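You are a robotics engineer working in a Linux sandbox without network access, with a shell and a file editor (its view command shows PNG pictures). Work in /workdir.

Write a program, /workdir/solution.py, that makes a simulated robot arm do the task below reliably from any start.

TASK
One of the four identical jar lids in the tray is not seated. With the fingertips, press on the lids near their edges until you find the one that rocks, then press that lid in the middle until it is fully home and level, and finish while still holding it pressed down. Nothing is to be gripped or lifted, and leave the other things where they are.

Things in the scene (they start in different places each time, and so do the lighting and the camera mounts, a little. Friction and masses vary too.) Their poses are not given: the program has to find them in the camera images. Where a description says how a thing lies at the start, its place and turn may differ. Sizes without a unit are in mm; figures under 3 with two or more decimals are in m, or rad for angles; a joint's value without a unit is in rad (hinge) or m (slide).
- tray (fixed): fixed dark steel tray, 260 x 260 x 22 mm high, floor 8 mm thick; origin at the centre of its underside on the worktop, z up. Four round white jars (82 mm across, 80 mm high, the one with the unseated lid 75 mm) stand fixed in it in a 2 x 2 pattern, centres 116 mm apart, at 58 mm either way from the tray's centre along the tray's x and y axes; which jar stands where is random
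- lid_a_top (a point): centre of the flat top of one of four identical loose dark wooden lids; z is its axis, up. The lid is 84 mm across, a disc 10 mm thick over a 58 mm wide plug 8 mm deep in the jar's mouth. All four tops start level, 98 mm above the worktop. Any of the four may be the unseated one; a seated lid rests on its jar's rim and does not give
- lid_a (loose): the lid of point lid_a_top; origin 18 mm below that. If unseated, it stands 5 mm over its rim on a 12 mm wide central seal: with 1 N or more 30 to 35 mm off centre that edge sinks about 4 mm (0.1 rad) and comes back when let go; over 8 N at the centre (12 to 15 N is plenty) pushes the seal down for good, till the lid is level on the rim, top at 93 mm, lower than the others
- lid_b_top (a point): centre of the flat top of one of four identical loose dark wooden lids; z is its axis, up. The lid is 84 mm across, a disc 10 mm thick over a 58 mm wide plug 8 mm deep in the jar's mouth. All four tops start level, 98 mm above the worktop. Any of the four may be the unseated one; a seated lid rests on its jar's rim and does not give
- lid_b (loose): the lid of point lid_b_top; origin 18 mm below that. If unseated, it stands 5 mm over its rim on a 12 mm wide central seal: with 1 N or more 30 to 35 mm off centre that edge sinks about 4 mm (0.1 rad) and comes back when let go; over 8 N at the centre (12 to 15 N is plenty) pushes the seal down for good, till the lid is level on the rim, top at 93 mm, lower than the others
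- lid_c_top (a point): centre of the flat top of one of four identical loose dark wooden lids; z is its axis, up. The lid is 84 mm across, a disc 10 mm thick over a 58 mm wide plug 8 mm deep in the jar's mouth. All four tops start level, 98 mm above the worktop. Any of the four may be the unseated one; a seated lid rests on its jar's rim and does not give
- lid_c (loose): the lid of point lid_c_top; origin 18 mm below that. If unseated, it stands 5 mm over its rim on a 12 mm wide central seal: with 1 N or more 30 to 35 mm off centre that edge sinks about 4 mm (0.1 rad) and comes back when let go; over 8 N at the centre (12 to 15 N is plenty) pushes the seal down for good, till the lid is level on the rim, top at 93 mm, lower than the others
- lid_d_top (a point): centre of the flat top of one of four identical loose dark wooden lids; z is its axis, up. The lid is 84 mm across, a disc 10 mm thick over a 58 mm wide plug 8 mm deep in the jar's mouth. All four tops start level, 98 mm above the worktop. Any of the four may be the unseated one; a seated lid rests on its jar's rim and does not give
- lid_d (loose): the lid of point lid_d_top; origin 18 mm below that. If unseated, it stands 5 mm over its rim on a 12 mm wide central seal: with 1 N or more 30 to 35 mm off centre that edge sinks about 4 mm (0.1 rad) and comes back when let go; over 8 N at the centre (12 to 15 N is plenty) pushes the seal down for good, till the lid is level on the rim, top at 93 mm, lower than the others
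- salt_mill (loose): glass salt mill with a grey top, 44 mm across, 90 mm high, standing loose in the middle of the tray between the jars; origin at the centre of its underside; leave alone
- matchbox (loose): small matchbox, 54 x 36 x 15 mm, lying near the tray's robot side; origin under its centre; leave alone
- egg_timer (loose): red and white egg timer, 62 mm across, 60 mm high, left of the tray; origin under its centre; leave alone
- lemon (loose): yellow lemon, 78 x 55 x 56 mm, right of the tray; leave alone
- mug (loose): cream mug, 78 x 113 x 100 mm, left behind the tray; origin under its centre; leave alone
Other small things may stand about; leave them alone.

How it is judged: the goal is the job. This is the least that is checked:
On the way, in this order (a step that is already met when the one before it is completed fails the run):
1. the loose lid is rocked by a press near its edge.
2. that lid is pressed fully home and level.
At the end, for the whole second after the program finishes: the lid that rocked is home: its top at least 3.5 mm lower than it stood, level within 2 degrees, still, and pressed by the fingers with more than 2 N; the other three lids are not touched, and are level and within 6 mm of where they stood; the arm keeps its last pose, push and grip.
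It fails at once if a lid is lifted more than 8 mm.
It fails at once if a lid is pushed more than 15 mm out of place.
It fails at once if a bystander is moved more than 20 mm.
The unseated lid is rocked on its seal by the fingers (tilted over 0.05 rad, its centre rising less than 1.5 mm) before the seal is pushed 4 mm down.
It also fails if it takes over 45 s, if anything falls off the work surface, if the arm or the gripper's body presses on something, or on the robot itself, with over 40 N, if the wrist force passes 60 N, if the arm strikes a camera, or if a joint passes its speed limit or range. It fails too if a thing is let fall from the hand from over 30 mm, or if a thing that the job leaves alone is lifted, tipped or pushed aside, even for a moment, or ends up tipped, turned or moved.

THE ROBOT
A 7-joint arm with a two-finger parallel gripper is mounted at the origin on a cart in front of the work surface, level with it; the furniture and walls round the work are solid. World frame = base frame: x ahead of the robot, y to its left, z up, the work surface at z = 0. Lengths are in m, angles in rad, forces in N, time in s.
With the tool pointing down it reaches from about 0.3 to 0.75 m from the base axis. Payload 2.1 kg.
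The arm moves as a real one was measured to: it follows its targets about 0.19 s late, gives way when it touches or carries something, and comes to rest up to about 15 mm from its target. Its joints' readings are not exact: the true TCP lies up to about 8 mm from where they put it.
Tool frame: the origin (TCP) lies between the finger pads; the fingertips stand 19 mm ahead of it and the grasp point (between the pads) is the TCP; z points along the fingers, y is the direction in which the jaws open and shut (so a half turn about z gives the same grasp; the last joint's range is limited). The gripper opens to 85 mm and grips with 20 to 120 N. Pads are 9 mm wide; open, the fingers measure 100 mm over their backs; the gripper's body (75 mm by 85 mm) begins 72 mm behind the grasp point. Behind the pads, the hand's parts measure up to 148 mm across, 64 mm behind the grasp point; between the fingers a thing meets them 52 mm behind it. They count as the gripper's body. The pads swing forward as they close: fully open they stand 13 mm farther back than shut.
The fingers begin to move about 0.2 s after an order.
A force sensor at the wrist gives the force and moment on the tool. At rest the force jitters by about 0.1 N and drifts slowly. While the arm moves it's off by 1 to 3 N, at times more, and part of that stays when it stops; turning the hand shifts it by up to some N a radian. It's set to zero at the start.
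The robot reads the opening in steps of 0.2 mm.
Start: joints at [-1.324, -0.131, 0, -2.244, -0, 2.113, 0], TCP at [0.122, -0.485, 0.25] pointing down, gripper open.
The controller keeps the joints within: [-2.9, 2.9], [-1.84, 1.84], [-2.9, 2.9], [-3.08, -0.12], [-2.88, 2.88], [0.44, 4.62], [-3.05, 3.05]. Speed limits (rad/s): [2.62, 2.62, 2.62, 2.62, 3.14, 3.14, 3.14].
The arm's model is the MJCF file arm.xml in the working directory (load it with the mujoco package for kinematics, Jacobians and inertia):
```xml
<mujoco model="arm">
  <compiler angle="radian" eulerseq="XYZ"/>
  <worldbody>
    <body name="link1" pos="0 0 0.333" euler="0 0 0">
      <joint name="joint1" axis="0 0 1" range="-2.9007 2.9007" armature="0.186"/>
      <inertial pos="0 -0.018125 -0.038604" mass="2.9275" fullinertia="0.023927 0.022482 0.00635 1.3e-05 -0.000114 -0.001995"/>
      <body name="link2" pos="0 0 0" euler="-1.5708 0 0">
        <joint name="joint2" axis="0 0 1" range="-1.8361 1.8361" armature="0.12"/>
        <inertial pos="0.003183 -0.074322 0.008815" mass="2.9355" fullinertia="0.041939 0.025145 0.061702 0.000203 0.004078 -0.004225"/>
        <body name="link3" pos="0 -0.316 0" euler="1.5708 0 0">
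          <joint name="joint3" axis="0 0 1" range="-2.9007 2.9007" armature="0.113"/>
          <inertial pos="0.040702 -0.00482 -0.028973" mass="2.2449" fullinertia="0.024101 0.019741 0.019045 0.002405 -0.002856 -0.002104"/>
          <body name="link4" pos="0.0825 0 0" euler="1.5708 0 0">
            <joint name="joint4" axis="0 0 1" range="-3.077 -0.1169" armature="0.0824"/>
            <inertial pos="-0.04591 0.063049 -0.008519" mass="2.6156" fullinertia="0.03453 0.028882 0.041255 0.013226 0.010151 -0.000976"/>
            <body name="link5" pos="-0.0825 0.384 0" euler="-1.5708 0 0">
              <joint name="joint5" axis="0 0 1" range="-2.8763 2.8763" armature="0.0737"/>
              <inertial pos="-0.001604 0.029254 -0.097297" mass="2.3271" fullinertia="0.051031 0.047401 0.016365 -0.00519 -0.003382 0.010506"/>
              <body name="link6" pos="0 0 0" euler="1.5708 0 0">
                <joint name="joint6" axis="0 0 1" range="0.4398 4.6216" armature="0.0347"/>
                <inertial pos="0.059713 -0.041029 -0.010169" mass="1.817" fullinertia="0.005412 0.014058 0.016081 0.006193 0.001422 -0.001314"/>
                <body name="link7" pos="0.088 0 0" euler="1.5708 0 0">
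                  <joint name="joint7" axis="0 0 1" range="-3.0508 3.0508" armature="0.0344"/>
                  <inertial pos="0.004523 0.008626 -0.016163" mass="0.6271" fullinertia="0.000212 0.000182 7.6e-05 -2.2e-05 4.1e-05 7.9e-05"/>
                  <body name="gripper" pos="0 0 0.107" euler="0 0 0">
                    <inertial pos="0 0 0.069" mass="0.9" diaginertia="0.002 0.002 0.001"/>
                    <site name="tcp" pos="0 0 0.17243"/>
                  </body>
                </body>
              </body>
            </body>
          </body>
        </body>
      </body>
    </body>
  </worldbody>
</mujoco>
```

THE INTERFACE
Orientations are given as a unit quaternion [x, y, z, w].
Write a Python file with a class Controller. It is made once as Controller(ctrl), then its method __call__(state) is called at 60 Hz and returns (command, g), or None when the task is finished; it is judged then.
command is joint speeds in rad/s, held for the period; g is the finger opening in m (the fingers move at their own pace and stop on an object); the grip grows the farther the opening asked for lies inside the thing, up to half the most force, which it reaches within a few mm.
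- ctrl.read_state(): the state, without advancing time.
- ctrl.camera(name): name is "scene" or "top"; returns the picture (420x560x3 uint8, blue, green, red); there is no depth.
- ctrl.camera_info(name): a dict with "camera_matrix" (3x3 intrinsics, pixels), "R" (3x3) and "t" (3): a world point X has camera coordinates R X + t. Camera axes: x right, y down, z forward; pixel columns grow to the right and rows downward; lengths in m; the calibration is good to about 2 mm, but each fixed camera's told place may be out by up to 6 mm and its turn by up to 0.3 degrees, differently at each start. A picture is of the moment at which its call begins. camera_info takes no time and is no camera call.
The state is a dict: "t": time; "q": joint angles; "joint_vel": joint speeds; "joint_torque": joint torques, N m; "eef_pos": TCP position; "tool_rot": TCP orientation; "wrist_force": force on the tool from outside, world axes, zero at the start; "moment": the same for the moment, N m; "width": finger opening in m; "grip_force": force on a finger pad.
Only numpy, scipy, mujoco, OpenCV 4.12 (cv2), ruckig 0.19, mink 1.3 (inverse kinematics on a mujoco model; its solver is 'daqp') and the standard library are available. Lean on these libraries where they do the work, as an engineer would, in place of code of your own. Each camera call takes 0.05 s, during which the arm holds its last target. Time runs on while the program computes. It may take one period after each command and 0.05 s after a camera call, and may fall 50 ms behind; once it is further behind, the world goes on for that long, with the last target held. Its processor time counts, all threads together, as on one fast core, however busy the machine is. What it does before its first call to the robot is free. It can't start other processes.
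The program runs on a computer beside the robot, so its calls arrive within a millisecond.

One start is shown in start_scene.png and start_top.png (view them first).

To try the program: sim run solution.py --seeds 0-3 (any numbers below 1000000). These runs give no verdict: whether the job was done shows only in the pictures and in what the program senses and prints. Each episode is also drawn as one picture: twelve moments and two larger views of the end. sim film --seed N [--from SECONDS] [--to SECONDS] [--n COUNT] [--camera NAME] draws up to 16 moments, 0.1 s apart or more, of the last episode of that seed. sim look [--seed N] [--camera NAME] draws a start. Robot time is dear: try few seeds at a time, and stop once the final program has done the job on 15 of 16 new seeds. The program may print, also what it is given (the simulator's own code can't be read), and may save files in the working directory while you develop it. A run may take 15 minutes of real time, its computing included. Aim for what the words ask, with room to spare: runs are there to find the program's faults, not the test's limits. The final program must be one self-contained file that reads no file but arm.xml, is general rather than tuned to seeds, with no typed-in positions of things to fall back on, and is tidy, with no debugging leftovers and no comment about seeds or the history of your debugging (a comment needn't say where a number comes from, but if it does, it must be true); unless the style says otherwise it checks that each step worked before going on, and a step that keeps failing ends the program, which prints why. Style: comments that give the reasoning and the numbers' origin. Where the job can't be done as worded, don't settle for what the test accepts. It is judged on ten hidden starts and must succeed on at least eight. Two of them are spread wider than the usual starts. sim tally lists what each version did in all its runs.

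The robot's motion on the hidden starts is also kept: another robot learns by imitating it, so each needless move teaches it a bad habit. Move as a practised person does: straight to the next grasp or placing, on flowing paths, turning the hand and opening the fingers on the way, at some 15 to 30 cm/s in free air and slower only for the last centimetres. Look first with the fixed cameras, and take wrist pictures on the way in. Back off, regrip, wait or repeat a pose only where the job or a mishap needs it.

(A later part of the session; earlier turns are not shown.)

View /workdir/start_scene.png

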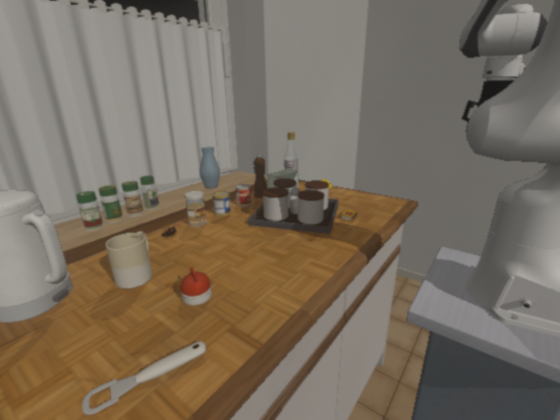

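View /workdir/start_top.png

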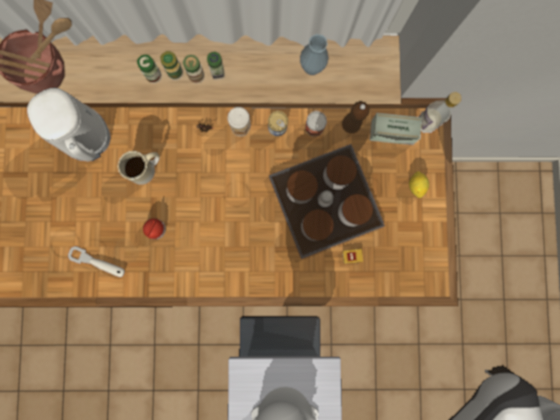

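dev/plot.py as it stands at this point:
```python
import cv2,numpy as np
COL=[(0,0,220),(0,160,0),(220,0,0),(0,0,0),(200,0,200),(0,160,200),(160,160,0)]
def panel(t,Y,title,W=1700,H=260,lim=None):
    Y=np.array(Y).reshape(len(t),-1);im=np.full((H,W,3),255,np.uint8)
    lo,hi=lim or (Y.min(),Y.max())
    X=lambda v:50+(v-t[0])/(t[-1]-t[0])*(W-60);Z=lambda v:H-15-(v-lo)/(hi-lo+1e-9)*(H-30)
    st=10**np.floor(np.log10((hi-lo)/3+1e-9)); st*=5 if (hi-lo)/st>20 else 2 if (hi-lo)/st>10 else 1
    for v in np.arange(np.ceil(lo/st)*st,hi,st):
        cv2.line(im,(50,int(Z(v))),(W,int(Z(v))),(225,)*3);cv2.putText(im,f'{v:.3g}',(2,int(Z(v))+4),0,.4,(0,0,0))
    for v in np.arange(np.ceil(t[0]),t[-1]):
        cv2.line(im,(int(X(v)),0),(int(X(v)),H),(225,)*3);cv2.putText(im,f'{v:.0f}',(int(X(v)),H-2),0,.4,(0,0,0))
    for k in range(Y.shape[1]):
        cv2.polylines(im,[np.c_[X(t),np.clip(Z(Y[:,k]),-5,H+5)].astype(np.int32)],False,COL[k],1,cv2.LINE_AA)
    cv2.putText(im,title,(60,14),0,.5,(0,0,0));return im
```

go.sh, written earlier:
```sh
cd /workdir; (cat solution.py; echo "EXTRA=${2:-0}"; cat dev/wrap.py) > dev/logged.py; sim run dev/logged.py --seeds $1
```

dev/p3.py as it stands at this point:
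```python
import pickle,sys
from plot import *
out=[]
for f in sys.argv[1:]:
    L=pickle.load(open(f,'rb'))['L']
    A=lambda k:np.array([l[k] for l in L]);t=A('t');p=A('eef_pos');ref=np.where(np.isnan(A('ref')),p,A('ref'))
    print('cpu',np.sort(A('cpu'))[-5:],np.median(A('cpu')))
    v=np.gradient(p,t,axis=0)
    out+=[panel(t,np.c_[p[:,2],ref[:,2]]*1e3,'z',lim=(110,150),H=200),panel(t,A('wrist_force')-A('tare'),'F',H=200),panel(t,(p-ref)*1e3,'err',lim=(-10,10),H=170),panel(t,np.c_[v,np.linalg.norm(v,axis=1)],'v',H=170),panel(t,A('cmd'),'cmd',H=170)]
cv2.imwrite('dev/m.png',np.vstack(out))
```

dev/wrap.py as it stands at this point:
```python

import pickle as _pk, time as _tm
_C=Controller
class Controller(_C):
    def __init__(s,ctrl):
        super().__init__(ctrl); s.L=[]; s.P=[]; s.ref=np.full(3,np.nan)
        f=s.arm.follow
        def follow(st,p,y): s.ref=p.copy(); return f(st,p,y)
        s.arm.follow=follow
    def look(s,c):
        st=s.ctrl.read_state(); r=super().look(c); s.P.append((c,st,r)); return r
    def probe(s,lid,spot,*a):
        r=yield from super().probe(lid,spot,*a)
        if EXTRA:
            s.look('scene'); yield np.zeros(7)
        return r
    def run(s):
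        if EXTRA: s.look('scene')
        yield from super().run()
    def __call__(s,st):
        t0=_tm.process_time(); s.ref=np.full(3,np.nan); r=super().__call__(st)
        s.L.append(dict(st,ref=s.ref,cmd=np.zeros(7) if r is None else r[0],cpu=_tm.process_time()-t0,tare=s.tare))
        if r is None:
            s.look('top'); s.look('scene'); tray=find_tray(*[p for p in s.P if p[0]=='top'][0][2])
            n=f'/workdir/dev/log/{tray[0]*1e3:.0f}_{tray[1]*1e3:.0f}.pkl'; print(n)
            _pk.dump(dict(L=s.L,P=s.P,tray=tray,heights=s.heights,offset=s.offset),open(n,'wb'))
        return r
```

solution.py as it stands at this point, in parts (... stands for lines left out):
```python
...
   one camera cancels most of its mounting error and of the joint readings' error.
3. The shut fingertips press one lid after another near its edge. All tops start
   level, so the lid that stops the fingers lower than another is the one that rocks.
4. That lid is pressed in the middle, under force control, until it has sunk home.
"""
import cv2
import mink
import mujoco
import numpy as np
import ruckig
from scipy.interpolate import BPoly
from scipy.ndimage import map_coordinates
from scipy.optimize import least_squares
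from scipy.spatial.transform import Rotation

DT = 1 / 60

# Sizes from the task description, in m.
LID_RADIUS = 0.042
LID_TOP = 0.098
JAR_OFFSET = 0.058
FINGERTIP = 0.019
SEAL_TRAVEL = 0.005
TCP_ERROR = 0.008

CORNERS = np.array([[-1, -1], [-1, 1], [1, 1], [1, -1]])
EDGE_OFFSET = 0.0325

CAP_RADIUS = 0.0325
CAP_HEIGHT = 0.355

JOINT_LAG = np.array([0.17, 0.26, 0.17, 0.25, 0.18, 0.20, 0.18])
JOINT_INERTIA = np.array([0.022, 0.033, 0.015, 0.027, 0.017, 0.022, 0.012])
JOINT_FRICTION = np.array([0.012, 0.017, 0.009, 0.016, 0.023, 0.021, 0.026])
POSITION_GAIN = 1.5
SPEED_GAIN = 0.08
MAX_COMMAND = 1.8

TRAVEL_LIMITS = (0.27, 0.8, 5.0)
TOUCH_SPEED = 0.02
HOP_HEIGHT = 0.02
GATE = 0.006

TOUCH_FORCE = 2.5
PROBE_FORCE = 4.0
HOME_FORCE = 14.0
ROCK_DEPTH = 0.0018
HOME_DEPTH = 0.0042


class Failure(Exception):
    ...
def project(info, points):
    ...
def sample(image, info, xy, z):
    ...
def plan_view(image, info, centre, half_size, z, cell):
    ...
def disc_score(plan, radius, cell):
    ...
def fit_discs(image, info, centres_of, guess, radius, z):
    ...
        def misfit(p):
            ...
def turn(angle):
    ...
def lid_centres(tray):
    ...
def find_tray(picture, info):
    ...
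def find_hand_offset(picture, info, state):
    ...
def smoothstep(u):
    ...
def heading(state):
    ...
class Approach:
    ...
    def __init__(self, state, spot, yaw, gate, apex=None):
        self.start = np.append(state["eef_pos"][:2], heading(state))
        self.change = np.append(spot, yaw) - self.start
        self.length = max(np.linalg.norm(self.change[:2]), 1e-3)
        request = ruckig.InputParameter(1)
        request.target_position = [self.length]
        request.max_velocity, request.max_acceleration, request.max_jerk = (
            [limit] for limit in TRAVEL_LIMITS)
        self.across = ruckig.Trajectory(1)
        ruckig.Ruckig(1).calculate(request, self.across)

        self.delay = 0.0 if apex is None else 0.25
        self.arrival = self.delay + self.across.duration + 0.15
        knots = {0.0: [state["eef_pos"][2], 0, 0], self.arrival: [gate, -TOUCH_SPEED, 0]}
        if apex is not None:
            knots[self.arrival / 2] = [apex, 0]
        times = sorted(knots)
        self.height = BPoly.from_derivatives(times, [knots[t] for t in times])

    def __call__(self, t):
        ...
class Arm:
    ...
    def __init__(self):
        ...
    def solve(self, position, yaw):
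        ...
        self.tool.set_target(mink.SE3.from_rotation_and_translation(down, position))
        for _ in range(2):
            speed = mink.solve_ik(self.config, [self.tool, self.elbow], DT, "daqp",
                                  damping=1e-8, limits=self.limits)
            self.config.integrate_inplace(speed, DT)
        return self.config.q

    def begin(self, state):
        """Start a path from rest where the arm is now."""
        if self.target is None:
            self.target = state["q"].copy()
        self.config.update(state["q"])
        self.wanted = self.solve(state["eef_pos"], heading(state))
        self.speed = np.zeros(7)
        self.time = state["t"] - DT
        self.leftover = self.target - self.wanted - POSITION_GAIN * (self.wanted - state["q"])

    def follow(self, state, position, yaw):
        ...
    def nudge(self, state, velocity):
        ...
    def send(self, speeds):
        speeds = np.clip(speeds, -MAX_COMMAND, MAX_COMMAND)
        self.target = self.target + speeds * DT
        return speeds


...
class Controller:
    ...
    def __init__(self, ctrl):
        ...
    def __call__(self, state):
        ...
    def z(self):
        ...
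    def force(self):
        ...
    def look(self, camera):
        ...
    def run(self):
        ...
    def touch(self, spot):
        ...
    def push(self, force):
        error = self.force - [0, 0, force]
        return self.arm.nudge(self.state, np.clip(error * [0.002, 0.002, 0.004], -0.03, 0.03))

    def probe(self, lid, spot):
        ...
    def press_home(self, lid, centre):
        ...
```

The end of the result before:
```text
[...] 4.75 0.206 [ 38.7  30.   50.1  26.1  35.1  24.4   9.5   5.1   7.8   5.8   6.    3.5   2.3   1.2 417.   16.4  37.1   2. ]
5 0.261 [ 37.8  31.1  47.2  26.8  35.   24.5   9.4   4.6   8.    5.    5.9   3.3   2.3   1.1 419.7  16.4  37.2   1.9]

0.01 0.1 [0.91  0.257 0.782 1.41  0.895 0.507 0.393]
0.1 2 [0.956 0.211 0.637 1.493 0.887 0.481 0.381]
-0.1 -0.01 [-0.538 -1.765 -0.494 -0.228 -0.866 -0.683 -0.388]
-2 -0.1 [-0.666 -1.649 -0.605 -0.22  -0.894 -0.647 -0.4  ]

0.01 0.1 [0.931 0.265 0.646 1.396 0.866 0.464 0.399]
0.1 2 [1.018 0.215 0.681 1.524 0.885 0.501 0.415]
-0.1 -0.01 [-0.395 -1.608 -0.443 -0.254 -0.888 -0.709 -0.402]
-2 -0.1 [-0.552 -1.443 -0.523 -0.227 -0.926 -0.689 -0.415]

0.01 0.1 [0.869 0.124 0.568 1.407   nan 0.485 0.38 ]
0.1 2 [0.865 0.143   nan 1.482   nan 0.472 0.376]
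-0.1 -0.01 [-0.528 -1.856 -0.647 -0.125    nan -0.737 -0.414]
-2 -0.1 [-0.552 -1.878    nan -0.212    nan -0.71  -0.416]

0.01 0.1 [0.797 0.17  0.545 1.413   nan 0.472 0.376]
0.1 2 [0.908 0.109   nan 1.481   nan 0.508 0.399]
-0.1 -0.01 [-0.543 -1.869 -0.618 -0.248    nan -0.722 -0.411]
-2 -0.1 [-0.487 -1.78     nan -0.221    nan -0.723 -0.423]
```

```bash
cd /workdir; python - <<'E'
s=open('solution.py').read()
a=s.index('JOINT_LAG =');b=s.index('MAX_COMMAND')
s=s[:a]+'''DEAD_TIME = 0.075
JOINT_STIFFNESS = np.diag([39, 29, 52, 25, 35, 24, 10])
JOINT_DAMPING = np.diag([5.6, 7.5, 6.6, 5.9, 3.7, 2.3, 1.2])
FLANGE_STIFFNESS = np.diag([407] * 3 + [15.6] * 3)
FLANGE_DAMPING = np.diag([36] * 3 + [2] * 3)
FRICTION = np.array([0.70, 0.97, 0.60, 0.83, 0.89, 0.60, 0.40])
FRICTION_BIAS = np.array([0.17, -0.78, 0.03, 0.61, 0.0, -0.11, 0.0])
POSITION_GAIN = 0.5
INTEGRAL_GAIN = 2.0
'''+s[b:]
a=s.index('    def begin(');b=s.index('    def send(')
s=s[:a]+'''    def impedance(self):
        """Stiffness and damping of the arm's own controller, in joint space."""
        j = self.config.get_frame_jacobian("gripper", "body")
        return (JOINT_STIFFNESS + j.T @ FLANGE_STIFFNESS @ j,
                JOINT_DAMPING + j.T @ FLANGE_DAMPING @ j)

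    def begin(self, state):
        """Start a path from rest where the arm is now."""
        if self.target is None:
            self.target = state["q"].copy()
        self.config.update(state["q"])
        self.plan = [(state["t"] + DEAD_TIME - DT, state["q"])]
        self.speed = np.zeros(7)
        self.trim = np.zeros(7)
        self.leftover = self.target - state["q"]

    def follow(self, state, position, yaw):
        """Joint speeds that bring the tool, in free air, to this pose one dead time from now."""
        due = state["t"] + DEAD_TIME
        last_due, last = self.plan[-1]
        dt = due - last_due
        wanted = self.solve(position, yaw)
        speed = (wanted - last) / dt
        acceleration = (speed - self.speed) / dt
        self.speed = speed
        self.plan = self.plan[-8:] + [(due, wanted)]

        stiffness, damping = self.impedance()
        torque = (self.config.get_inertia_matrix() @ acceleration + damping @ speed
                  + FRICTION * np.tanh(speed / 0.01) + FRICTION_BIAS)
        lead = np.linalg.solve(stiffness, torque)

        times, joints = zip(*self.plan)
        error = [np.interp(state["t"], times, q) for q in np.transpose(joints)] - state["q"]
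        self.trim += INTEGRAL_GAIN * error * dt
        self.leftover *= np.exp(-dt / 0.1)
        goal = wanted + lead + POSITION_GAIN * error + self.trim + self.leftover
        return self.send((goal - self.target) / DT)

    def load(self, state, change):
        """Joint speeds that change the force the tool exerts on what it touches."""
        self.config.update(state["q"])
        jacobian = self.config.get_frame_jacobian("tcp", "site")[:3]  # in the tool's axes
        torque = jacobian.T @ Rotation.from_quat(state["tool_rot"]).inv().apply(change)
        return self.send(np.linalg.solve(self.impedance()[0], torque) / DT)

'''+s[b:]
s=s.replace('''        return self.arm.nudge(self.state, np.clip(error * [0.002, 0.002, 0.004], -0.03, 0.03))''','''        return self.arm.load(self.state, np.clip(FORCE_GAIN * error, -FORCE_RATE, FORCE_RATE) * DT)''')
s=s.replace("TOUCH_FORCE = 2.5","FORCE_GAIN = 3.0\nFORCE_RATE = 20.0\nTOUCH_FORCE = 2.5")
open('solution.py','w').write(s)
E
cat > dev/sur.py <<'E'
import sys,pickle,mujoco,numpy as np
sys.path.insert(0,'.')
import solution as S
from scipy.spatial.transform import Rotation as Ro
np.set_printoptions(precision=2,suppress=True,linewidth=170)
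class W:
    def __init__(s,tray,loose,seed=0,fs=1):
        s.rng=np.random.default_rng(seed);x=open('arm.xml').read()
        x=x.replace('<site name="tcp"','<geom type="box" size=".0045 .0065 .01" pos="0 0 .1844" solref=".005 1"/><site name="tcp"')
        g=''
        for i,c in enumerate(S.lid_centres(tray)):
            if i!=loose:g+=f'<geom type="cylinder" size=".042 .005" pos="{c[0]} {c[1]} .093" solref=".005 1"/>'
            else:g+=f'<geom type="cylinder" size=".042 .005" pos="{c[0]} {c[1]} .088" solref=".005 1"/><body pos="{c[0]} {c[1]} .093" gravcomp="1"><joint type="slide" axis="0 0 1" frictionloss="8" damping="100" range="-.005 0" armature="1"/><geom type="cylinder" size=".012 .005" mass=".1" contype="2" conaffinity="0" solref=".005 1"/></body>'
        x=x.replace('<geom type="box"','<geom conaffinity="3" type="box"').replace('</worldbody>',g+'</worldbody>').replace('<worldbody>','<option timestep="0.00166666667" integrator="implicitfast" cone="elliptic" impratio="10" noslip_iterations="3"/><worldbody>')
        s.m=m=mujoco.MjModel.from_xml_string(x);s.d=mujoco.MjData(m);m.dof_frictionloss[:7]=S.FRICTION*fs*s.rng.uniform(.88,1.12,7)
        s.d.qpos[:7]=[-1.324,-.131,0,-2.244,0,2.113,0];s.h=[s.d.qpos[:7].copy()]*10;mujoco.mj_forward(m,s.d);s.b=m.body('gripper').id
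    def step(s,v):
        m,d=s.m,s.d;s.h.append(s.h[-1]+v/60)
        for i in range(10):
            u=len(s.h)-1-4.5+i/10;k=int(u);qt=s.h[k]+(u-k)*(s.h[k+1]-s.h[k])
            J=np.zeros((6,m.nv));mujoco.mj_jacBody(m,d,J[:3],J[3:],s.b);J=J[:,:7]
            d.qfrc_applied[:7]=d.qfrc_bias[:7]+(S.JOINT_STIFFNESS+J.T@S.FLANGE_STIFFNESS@J)@(qt-d.qpos[:7])-(S.JOINT_DAMPING+J.T@S.FLANGE_DAMPING@J)@d.qvel[:7]-S.FRICTION_BIAS
            mujoco.mj_step(m,d)
    def read_state(s):
        m,d=s.m,s.d;mujoco.mj_rnePostConstraint(m,d)
        return dict(t=d.time,q=d.qpos[:7].copy(),joint_vel=d.qvel[:7].copy(),eef_pos=d.site_xpos[0].copy(),tool_rot=Ro.from_matrix(d.site_xmat[0].reshape(3,3)).as_quat(),wrist_force=d.cfrc_ext[s.b,3:]+s.rng.normal(0,.2,3),width=0.)
    def camera(s,n):
        for _ in range(3):s.step(np.zeros(7))
    def camera_info(s,n):return None
def run(tray,loose,seed=0,fs=1):
    S.find_tray=lambda *a:tray;S.find_hand_offset=lambda *a:np.array([.003,-.003]);S.seen_tilt=lambda *a:0
    w=W(tray,loose,seed,fs);c=S.Controller(w);L=[];f=c.arm.follow;ref=[None]
    while 1:
        st=w.read_state();r=c(st)
        if r is None:break
        L.append(dict(st,cmd=r[0],cpu=0,tare=c.tare,plan=getattr(c.arm,'plan',[(0,st['q'])])[-1]));w.step(r[0])
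    return L
if __name__=='__main__':
    for k,(tr,lo) in enumerate([([.56,.045,.07],3),([.6,-.11,-.35],2)]):
        pickle.dump(dict(L=run(np.array(tr),lo,k)),open(f'dev/s{k}.pkl','wb'))
E
python - <<'E'
s=open('/workdir/dev/p3.py').read()
s=s.replace("ref=np.where(np.isnan(A('ref')),p,A('ref'))","ref=refs(L,t,p)").replace("out=[]","""import mujoco
m=mujoco.MjModel.from_xml_path('arm.xml');d=mujoco.MjData(m)
def fk(q): d.qpos[:]=q;mujoco.mj_kinematics(m,d);return d.site_xpos[0].copy()
def refs(L,t,p):
    T=np.array([l['plan'][0] for l in L]);X=np.array([fk(l['plan'][1]) for l in L]);r=np.array([np.interp(t,T,x) for x in X.T]).T
    return np.where((T>t)[:,None]&(np.roll(T>t,5))[:,None],r,p)
out=[]""")
open('/workdir/dev/p3.py','w').write(s)
s=open('/workdir/dev/wrap.py').read()
s=s.replace("ref=s.ref,","plan=getattr(s.arm,'plan',[(0,st['q'])])[-1],")
open('/workdir/dev/wrap.py','w').write(s)
E
python dev/sur.py; python dev/p3.py dev/s0.pkl dev/s1.pkl
```

View /workdir/dev/m.png

```text
offset [ 0. -0.]
0 3.800000007599835 0.11996851450747226 [-3.38  0.56  7.06] [0. 0.]
1 5.633333344600069 0.1199716649381944 [-3.55 -0.2   6.85] [-0.  0.]
2 7.466666681600356 0.11997245584988085 [-2.9  -0.47  6.23] [-0.  0.]
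3 9.300000018599949 0.11497239957805457 [-2.73 -0.25  5.35] [ 0. -0.]
centre touch -0.0001267456956879215 [-0. -0.]
home 3 0.004997771977950455 [-1.13  0.19 15.37] [-0. -0.]
offset [ 0. -0.]
0 3.533333340399864 0.11996748751138922 [-2.66  1.18  6.89] [0. 0.]
1 5.366666677400027 0.11996704039249213 [-3.04  0.66  6.37] [0. 0.]
2 7.466666681600356 0.11496789109845339 [-2.88  0.9   6.18] [0. 0.]
centre touch -0.00012658400815987458 [0. 0.]
home 2 0.004996084205397072 [-1.63 -0.11 15.74] [0. 0.]
cpu [0 0 0 0 0] 0.0
cpu [0 0 0 0 0] 0.0
```

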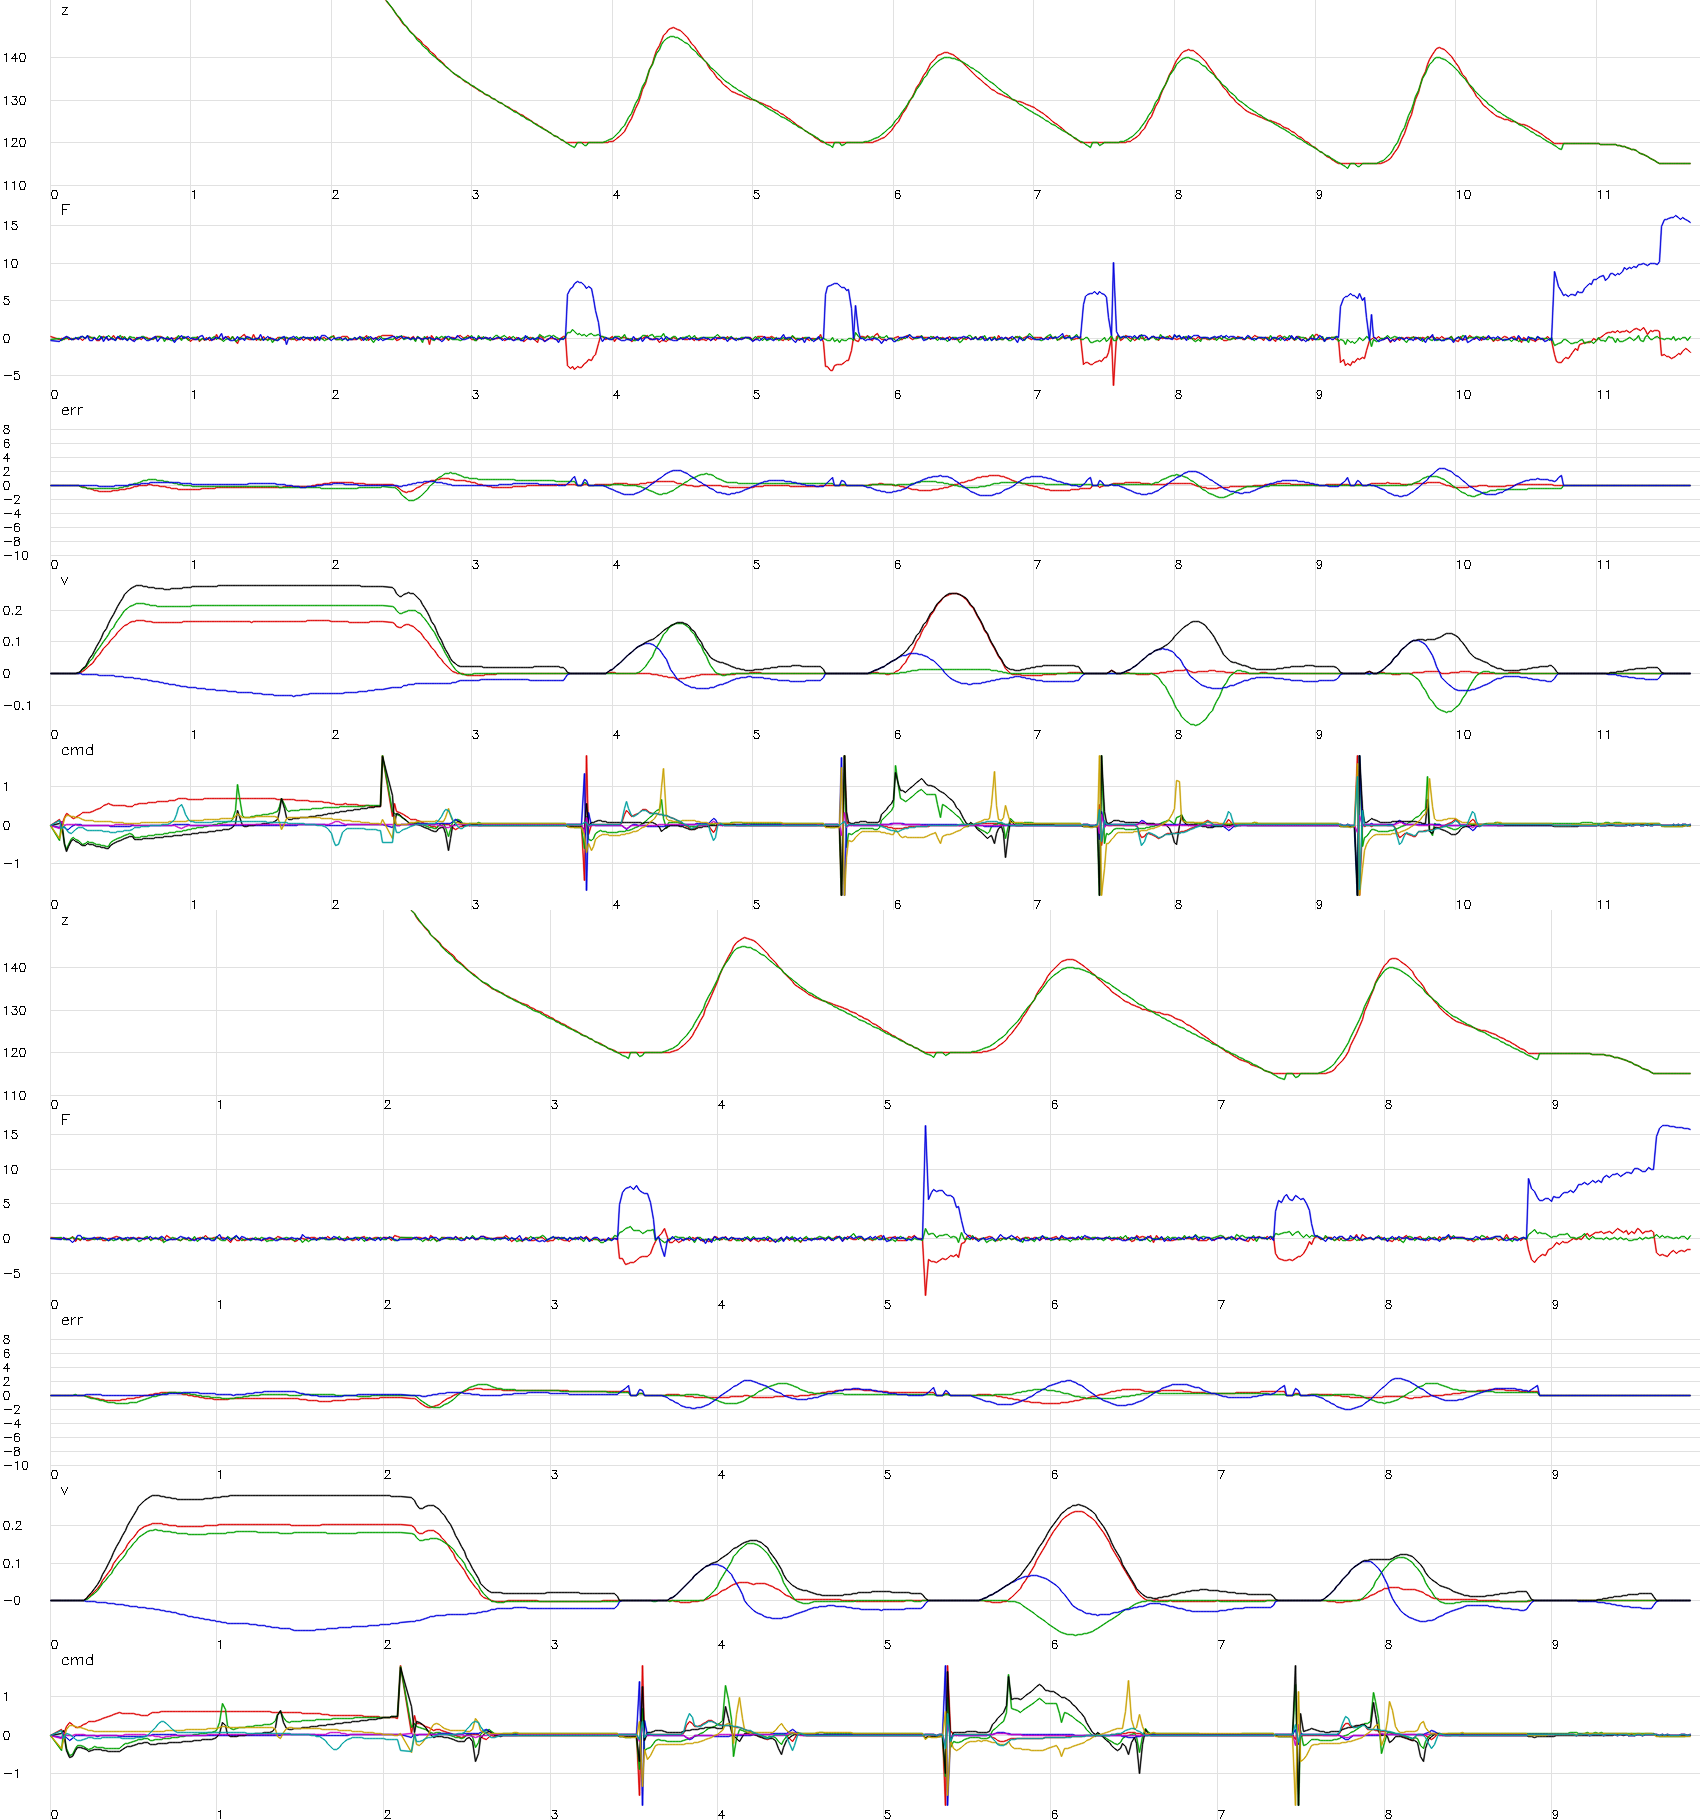

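```bash
cd /workdir; python - <<'E'
s=open('solution.py').read()
s=s.replace('''        self.plan = [(state["t"] + DEAD_TIME - DT, state["q"])]
''','''        joints = self.solve(state["eef_pos"], heading(state))
        self.plan = [(state["t"] + DEAD_TIME - DT, joints)]
''').replace('''self.leftover = self.target - state["q"]''','''self.leftover = self.target - joints - POSITION_GAIN * (joints - state["q"])''')
s=s.replace("knots[self.arrival / 2]","knots[0.5]").replace("np.tanh(speed / 0.01) + FRICTION_BIAS)","np.tanh(speed / 0.015) + FRICTION_BIAS)").replace("TOUCH_SPEED = 0.02","TOUCH_SPEED = 0.018")
open('solution.py','w').write(s)
E
mkdir dev/old; mv dev/log/* dev/old; bash dev/go.sh 4-7 1; python dev/p3.py $(ls dev/log/*.pkl | head -2)
```

View /workdir/dev/m.png

```text
seed 4: ran (9.63 s)
  peaks (forces smoothed over 0.04 s; joint_speed as a share of its limit): {'wrist_N': 14.7, 'joint_speed': 0.24}
  printed:
    tray score 0.7853492
    cap score 0.81323946
    offset [-0.00640531  0.00275759]
    0 3.6 0.12002639400115647 [-1.99753198  0.48134917  5.04937935] [0.00061285 0.00081381]
    1 5.8167 0.11639019579658295 [-2.19579085 -0.48234547  5.0399971 ] [ 9.20599481e-05 -9.33775054e-04]
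    centre touch -0.00012004266563951649 [0.00054348 0.00089943]
    home 1 0.005379820846834152 [-0.99073355  0.24713982 14.78889195] [0.00012776 0.00094318]
    tray score 0.7853492
    /workdir/dev/log/582_-98.pkl
seed 5: ran (10.05 s)
  peaks (forces smoothed over 0.04 s; joint_speed as a share of its limit): {'wrist_N': 14.45, 'joint_speed': 0.25}
  printed:
    tray score 0.77879643
    cap score 0.7839464
    offset [-0.0017477  -0.00169228]
    0 4.0333 0.1200844517883542 [-2.53678308  0.05169604  5.09058647] [0.00041462 0.00090106]
    1 6.25 0.11664576074825482 [-1.7331778  -1.16808993  4.66624068] [-1.81008787e-05 -1.01417575e-03]
    centre touch -7.463738002408404e-05 [0.00032827 0.00095067]
    home 1 0.0053476530631069025 [-0.50674556 -0.3045157  14.5072768 ] [-0.00010535  0.00100862]
    tray score 0.77879643
    /workdir/dev/log/610_44.pkl
seed 6: ran (11.52 s)
  peaks (forces smoothed over 0.04 s; joint_speed as a share of its limit): {'wrist_N': 14.37, 'joint_speed': 0.38}
  printed:
    tray score 0.7270012
    cap score 0.763782
    offset [-0.00104411 -0.0027383 ]
    0 3.5167 0.11998092209542488 [-2.47559775  0.53894978  5.08314861] [0.00060564 0.00070785]
    1 5.4833 0.11996344241808901 [-2.51303265  0.90526567  5.28363266] [0.00058801 0.00056578]
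    2 7.75 0.11702316109106473 [-1.6019232  -1.74086963  5.94509041] [ 0.00061956 -0.0019985 ]
    centre touch 0.00038845779440480066 [0.00067259 0.00055108]
    home 2 0.004982401822316712 [-1.45389959 -0.14988917 14.18004405] [0.00029517 0.00065347]
    tray score 0.7270012
    /workdir/dev/log/570_-112.pkl
seed 7: ran (9.77 s)
  peaks (forces smoothed over 0.04 s; joint_speed as a share of its limit): {'wrist_N': 14.81, 'joint_speed': 0.26}
  printed:
    tray score 0.7735218
    cap score 0.76638436
    offset [-0.00064888 -0.00179916]
    0 3.7833 0.11982541602496508 [-2.66389726  0.4316596   5.1310103 ] [0.0004293  0.00087232]
    1 5.9833 0.11662138034407023 [-1.7907176  -1.34186051  4.85481032] [ 0.00040793 -0.00099072]
    centre touch 0.0001002625044244504 [0.00035399 0.00101615]
    home 1 0.005314176338208854 [-1.24984335 -0.84010739 14.47200769] [-5.33426450e-06  1.12155557e-03]
    tray score 0.7735218
    /workdir/dev/log/546_-1.pkl
seed 4 drawn, picture: /workdir/pics/film_20_4.png
seed 5 drawn, picture: /workdir/pics/film_20_5.png
seed 6 drawn, picture: /workdir/pics/film_20_6.png
seed 7 drawn, picture: /workdir/pics/film_20_7.png
4 run
cpu [0.00599942 0.0060308  0.00767442 0.01397063 0.09560313] 0.0
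cpu [0.00597268 0.00722452 0.0080234  0.01549221 0.10427394] 0.0
```

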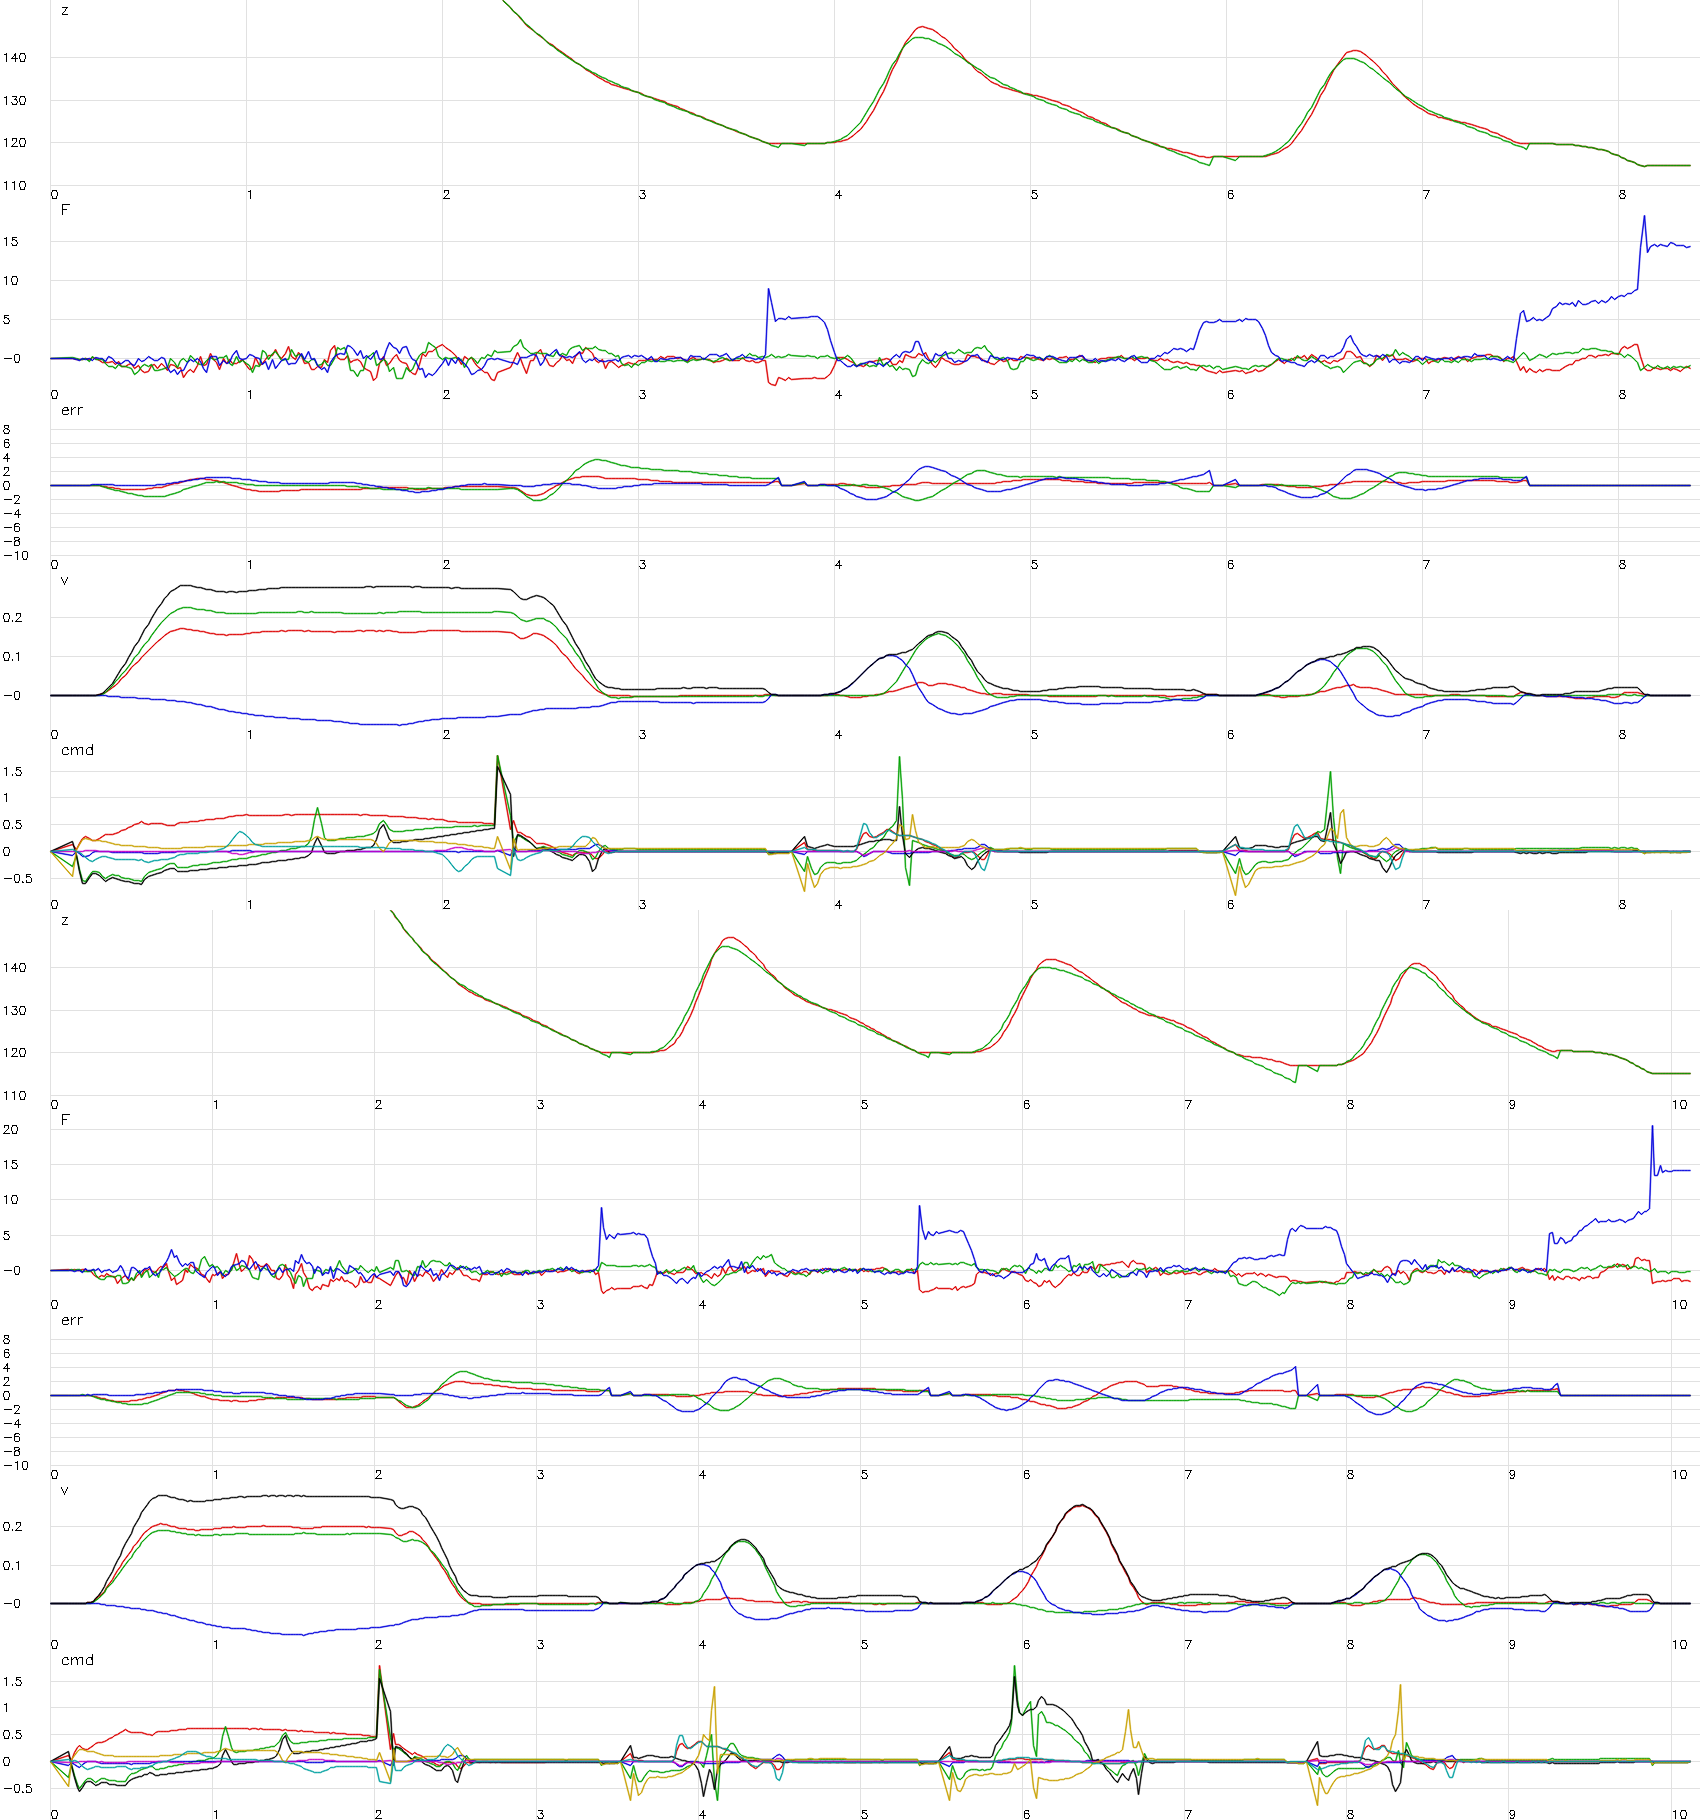

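```bash
cd /workdir; cat > dev/give.py <<'E'
import pickle,glob,sys
from plot import *
np.set_printoptions(precision=2,suppress=True,linewidth=170)
out=[]
for f in glob.glob('dev/e1*.pkl')+glob.glob('dev/log/*.pkl'):
    D=pickle.load(open(f,'rb'));L=D['L'] if isinstance(D,dict) else D[1]
    A=lambda k:np.array([l[k] for l in L]);z=A('eef_pos')[:,2]*1e3;F=A('wrist_force');M=A('moment');last=-99
    for i in range(60,len(z)-10):
        if z[i]<121.5 and F[i,2]>3 and F[i:i+6,2].mean()>3 and z[i-45:i].max()>123 and i>last+60:
            last=i;zs=z[i+8];w=np.arange(i-50,i);h=z[w]-zs
            a=w[(h>.4)&(h<2.5)];b=w[(h>4.5)&(h<10)]
            print(f[-14:],round(zs,1),'LOOSE' if zs<118.5 else '     ',len(a),len(b),F[a].mean(0)-F[b].mean(0),M[a].mean(0)-M[b].mean(0),F[b,2].std().round(2))
E
python dev/give.py
```

```bash
cd /workdir; cat > dev/p4.py <<'E'
import pickle,sys,glob
sys.path.insert(0,'.')
from solution import *
rows=[]
for f in sys.argv[1:]:
    D=pickle.load(open(f,'rb'));sc=[p for p in D['P'] if p[0]=='scene'];si=sc[0][2][1]
    c=project(si,np.r_[D['tray'][:2],0.11]).astype(int)
    cr=lambda im:cv2.convertScaleAbs(cv2.resize(im[c[1]-28:c[1]+28,c[0]-45:c[0]+45],None,fx=5,fy=5,interpolation=cv2.INTER_CUBIC),alpha=1.6)
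    rows.append(np.hstack([cr(sc[k][2][0]) for k in (0,1,-2,-1)]))
    for n,st,(im,info) in [p for p in D['P'] if p[0]=='top'][1:]: print(st['eef_pos'].round(3),find_hand_offset(im,info,st)*1e3)
cv2.imwrite('dev/m.png',np.vstack(rows))
E
python dev/p4.py dev/log/*.pkl | grep -v score
```

View /workdir/dev/m.png

```text
dev/e1_54.pkl 119.8       10 25 [-0.07  0.16  0.11] [ 0.   -0.01 -0.  ] 0.18
dev/e1_54.pkl 120.0       9 24 [-0.09  0.17  0.01] [ 0.   -0.01 -0.  ] 0.18
dev/e1_54.pkl 116.9 LOOSE 10 24 [-0.14 -0.44  0.49] [-0.14  0.08  0.01] 0.19
dev/e1_54.pkl 120.2       8 33 [ 0.01 -0.02 -0.04] [-0.01 -0.01 -0.  ] 0.19
dev/e1_180.pkl 114.8 LOOSE 11 27 [-0.2   0.23  0.17] [ 0.06  0.04 -0.  ] 0.25
dev/e1_180.pkl 119.7       8 19 [-0.35  0.33 -0.14] [0.01 0.   0.  ] 0.24
dev/e1_180.pkl 120.3       10 24 [-0.02  0.02 -0.13] [ 0. -0. -0.] 0.25
dev/e1_180.pkl 120.0       7 35 [ 0.29  0.11 -0.3 ] [ 0. -0.  0.] 0.18
log/546_-1.pkl 119.8       7 18 [-0.25  0.53 -0.05] [-0. -0. -0.] 0.24
log/546_-1.pkl 116.6 LOOSE 10 16 [-0.46 -1.14  1.17] [-0.3   0.12  0.01] 0.23
log/546_-1.pkl 119.7       6 19 [ 0.17  0.04 -0.09] [ 0.01  0.01 -0.  ] 0.18
g/570_-112.pkl 120.0       7 18 [ 0.11 -0.02  0.17] [-0.01 -0.    0.01] 0.21
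g/570_-112.pkl 120.0       7 18 [-0.2  -0.04 -0.3 ] [-0.01  0.   -0.  ] 0.2
g/570_-112.pkl 117.0 LOOSE 17 16 [-0.42 -2.3   1.76] [-0.62  0.18  0.01] 0.2
g/570_-112.pkl 120.4       6 17 [ 0.09 -0.24  0.08] [ 0.01 -0.01  0.01] 0.18
og/582_-98.pkl 120.0       7 18 [ 0.57 -0.11  0.11] [-0.   -0.01 -0.01] 0.3
og/582_-98.pkl 116.4 LOOSE 9 16 [-0.38 -0.66  0.99] [-0.24  0.15  0.  ] 0.21
og/582_-98.pkl 119.9       6 19 [ 0.07 -0.11  0.32] [ 0.01  0.   -0.  ] 0.34
log/610_44.pkl 120.1       7 18 [ 0.29 -0.25 -0.16] [-0.    0.01  0.  ] 0.19
log/610_44.pkl 116.6 LOOSE 10 16 [-0.51 -0.88  1.04] [-0.25  0.12 -0.  ] 0.3
log/610_44.pkl 120.0       6 17 [-0.2   0.26 -0.14] [0. 0. 0.] 0.2
```

```text
[ 0.425 -0.091  0.155] [-0.6488806  -1.79916132]
[0.503 0.071 0.115] [-1.08717983 -3.00859984]
[ 0.44  -0.196  0.158] [-1.04410971 -2.73830345]
[ 0.635 -0.057  0.115] [-1.32047987 -3.36324458]
[ 0.451 -0.168  0.156] [-6.40531321  2.75758585]
[ 0.553 -0.026  0.115] [-6.61465779 -0.36406185]
[ 0.488 -0.043  0.152] [-1.74769735 -1.69227832]
[0.564 0.114 0.115] [-1.56140546 -3.12725585]
```

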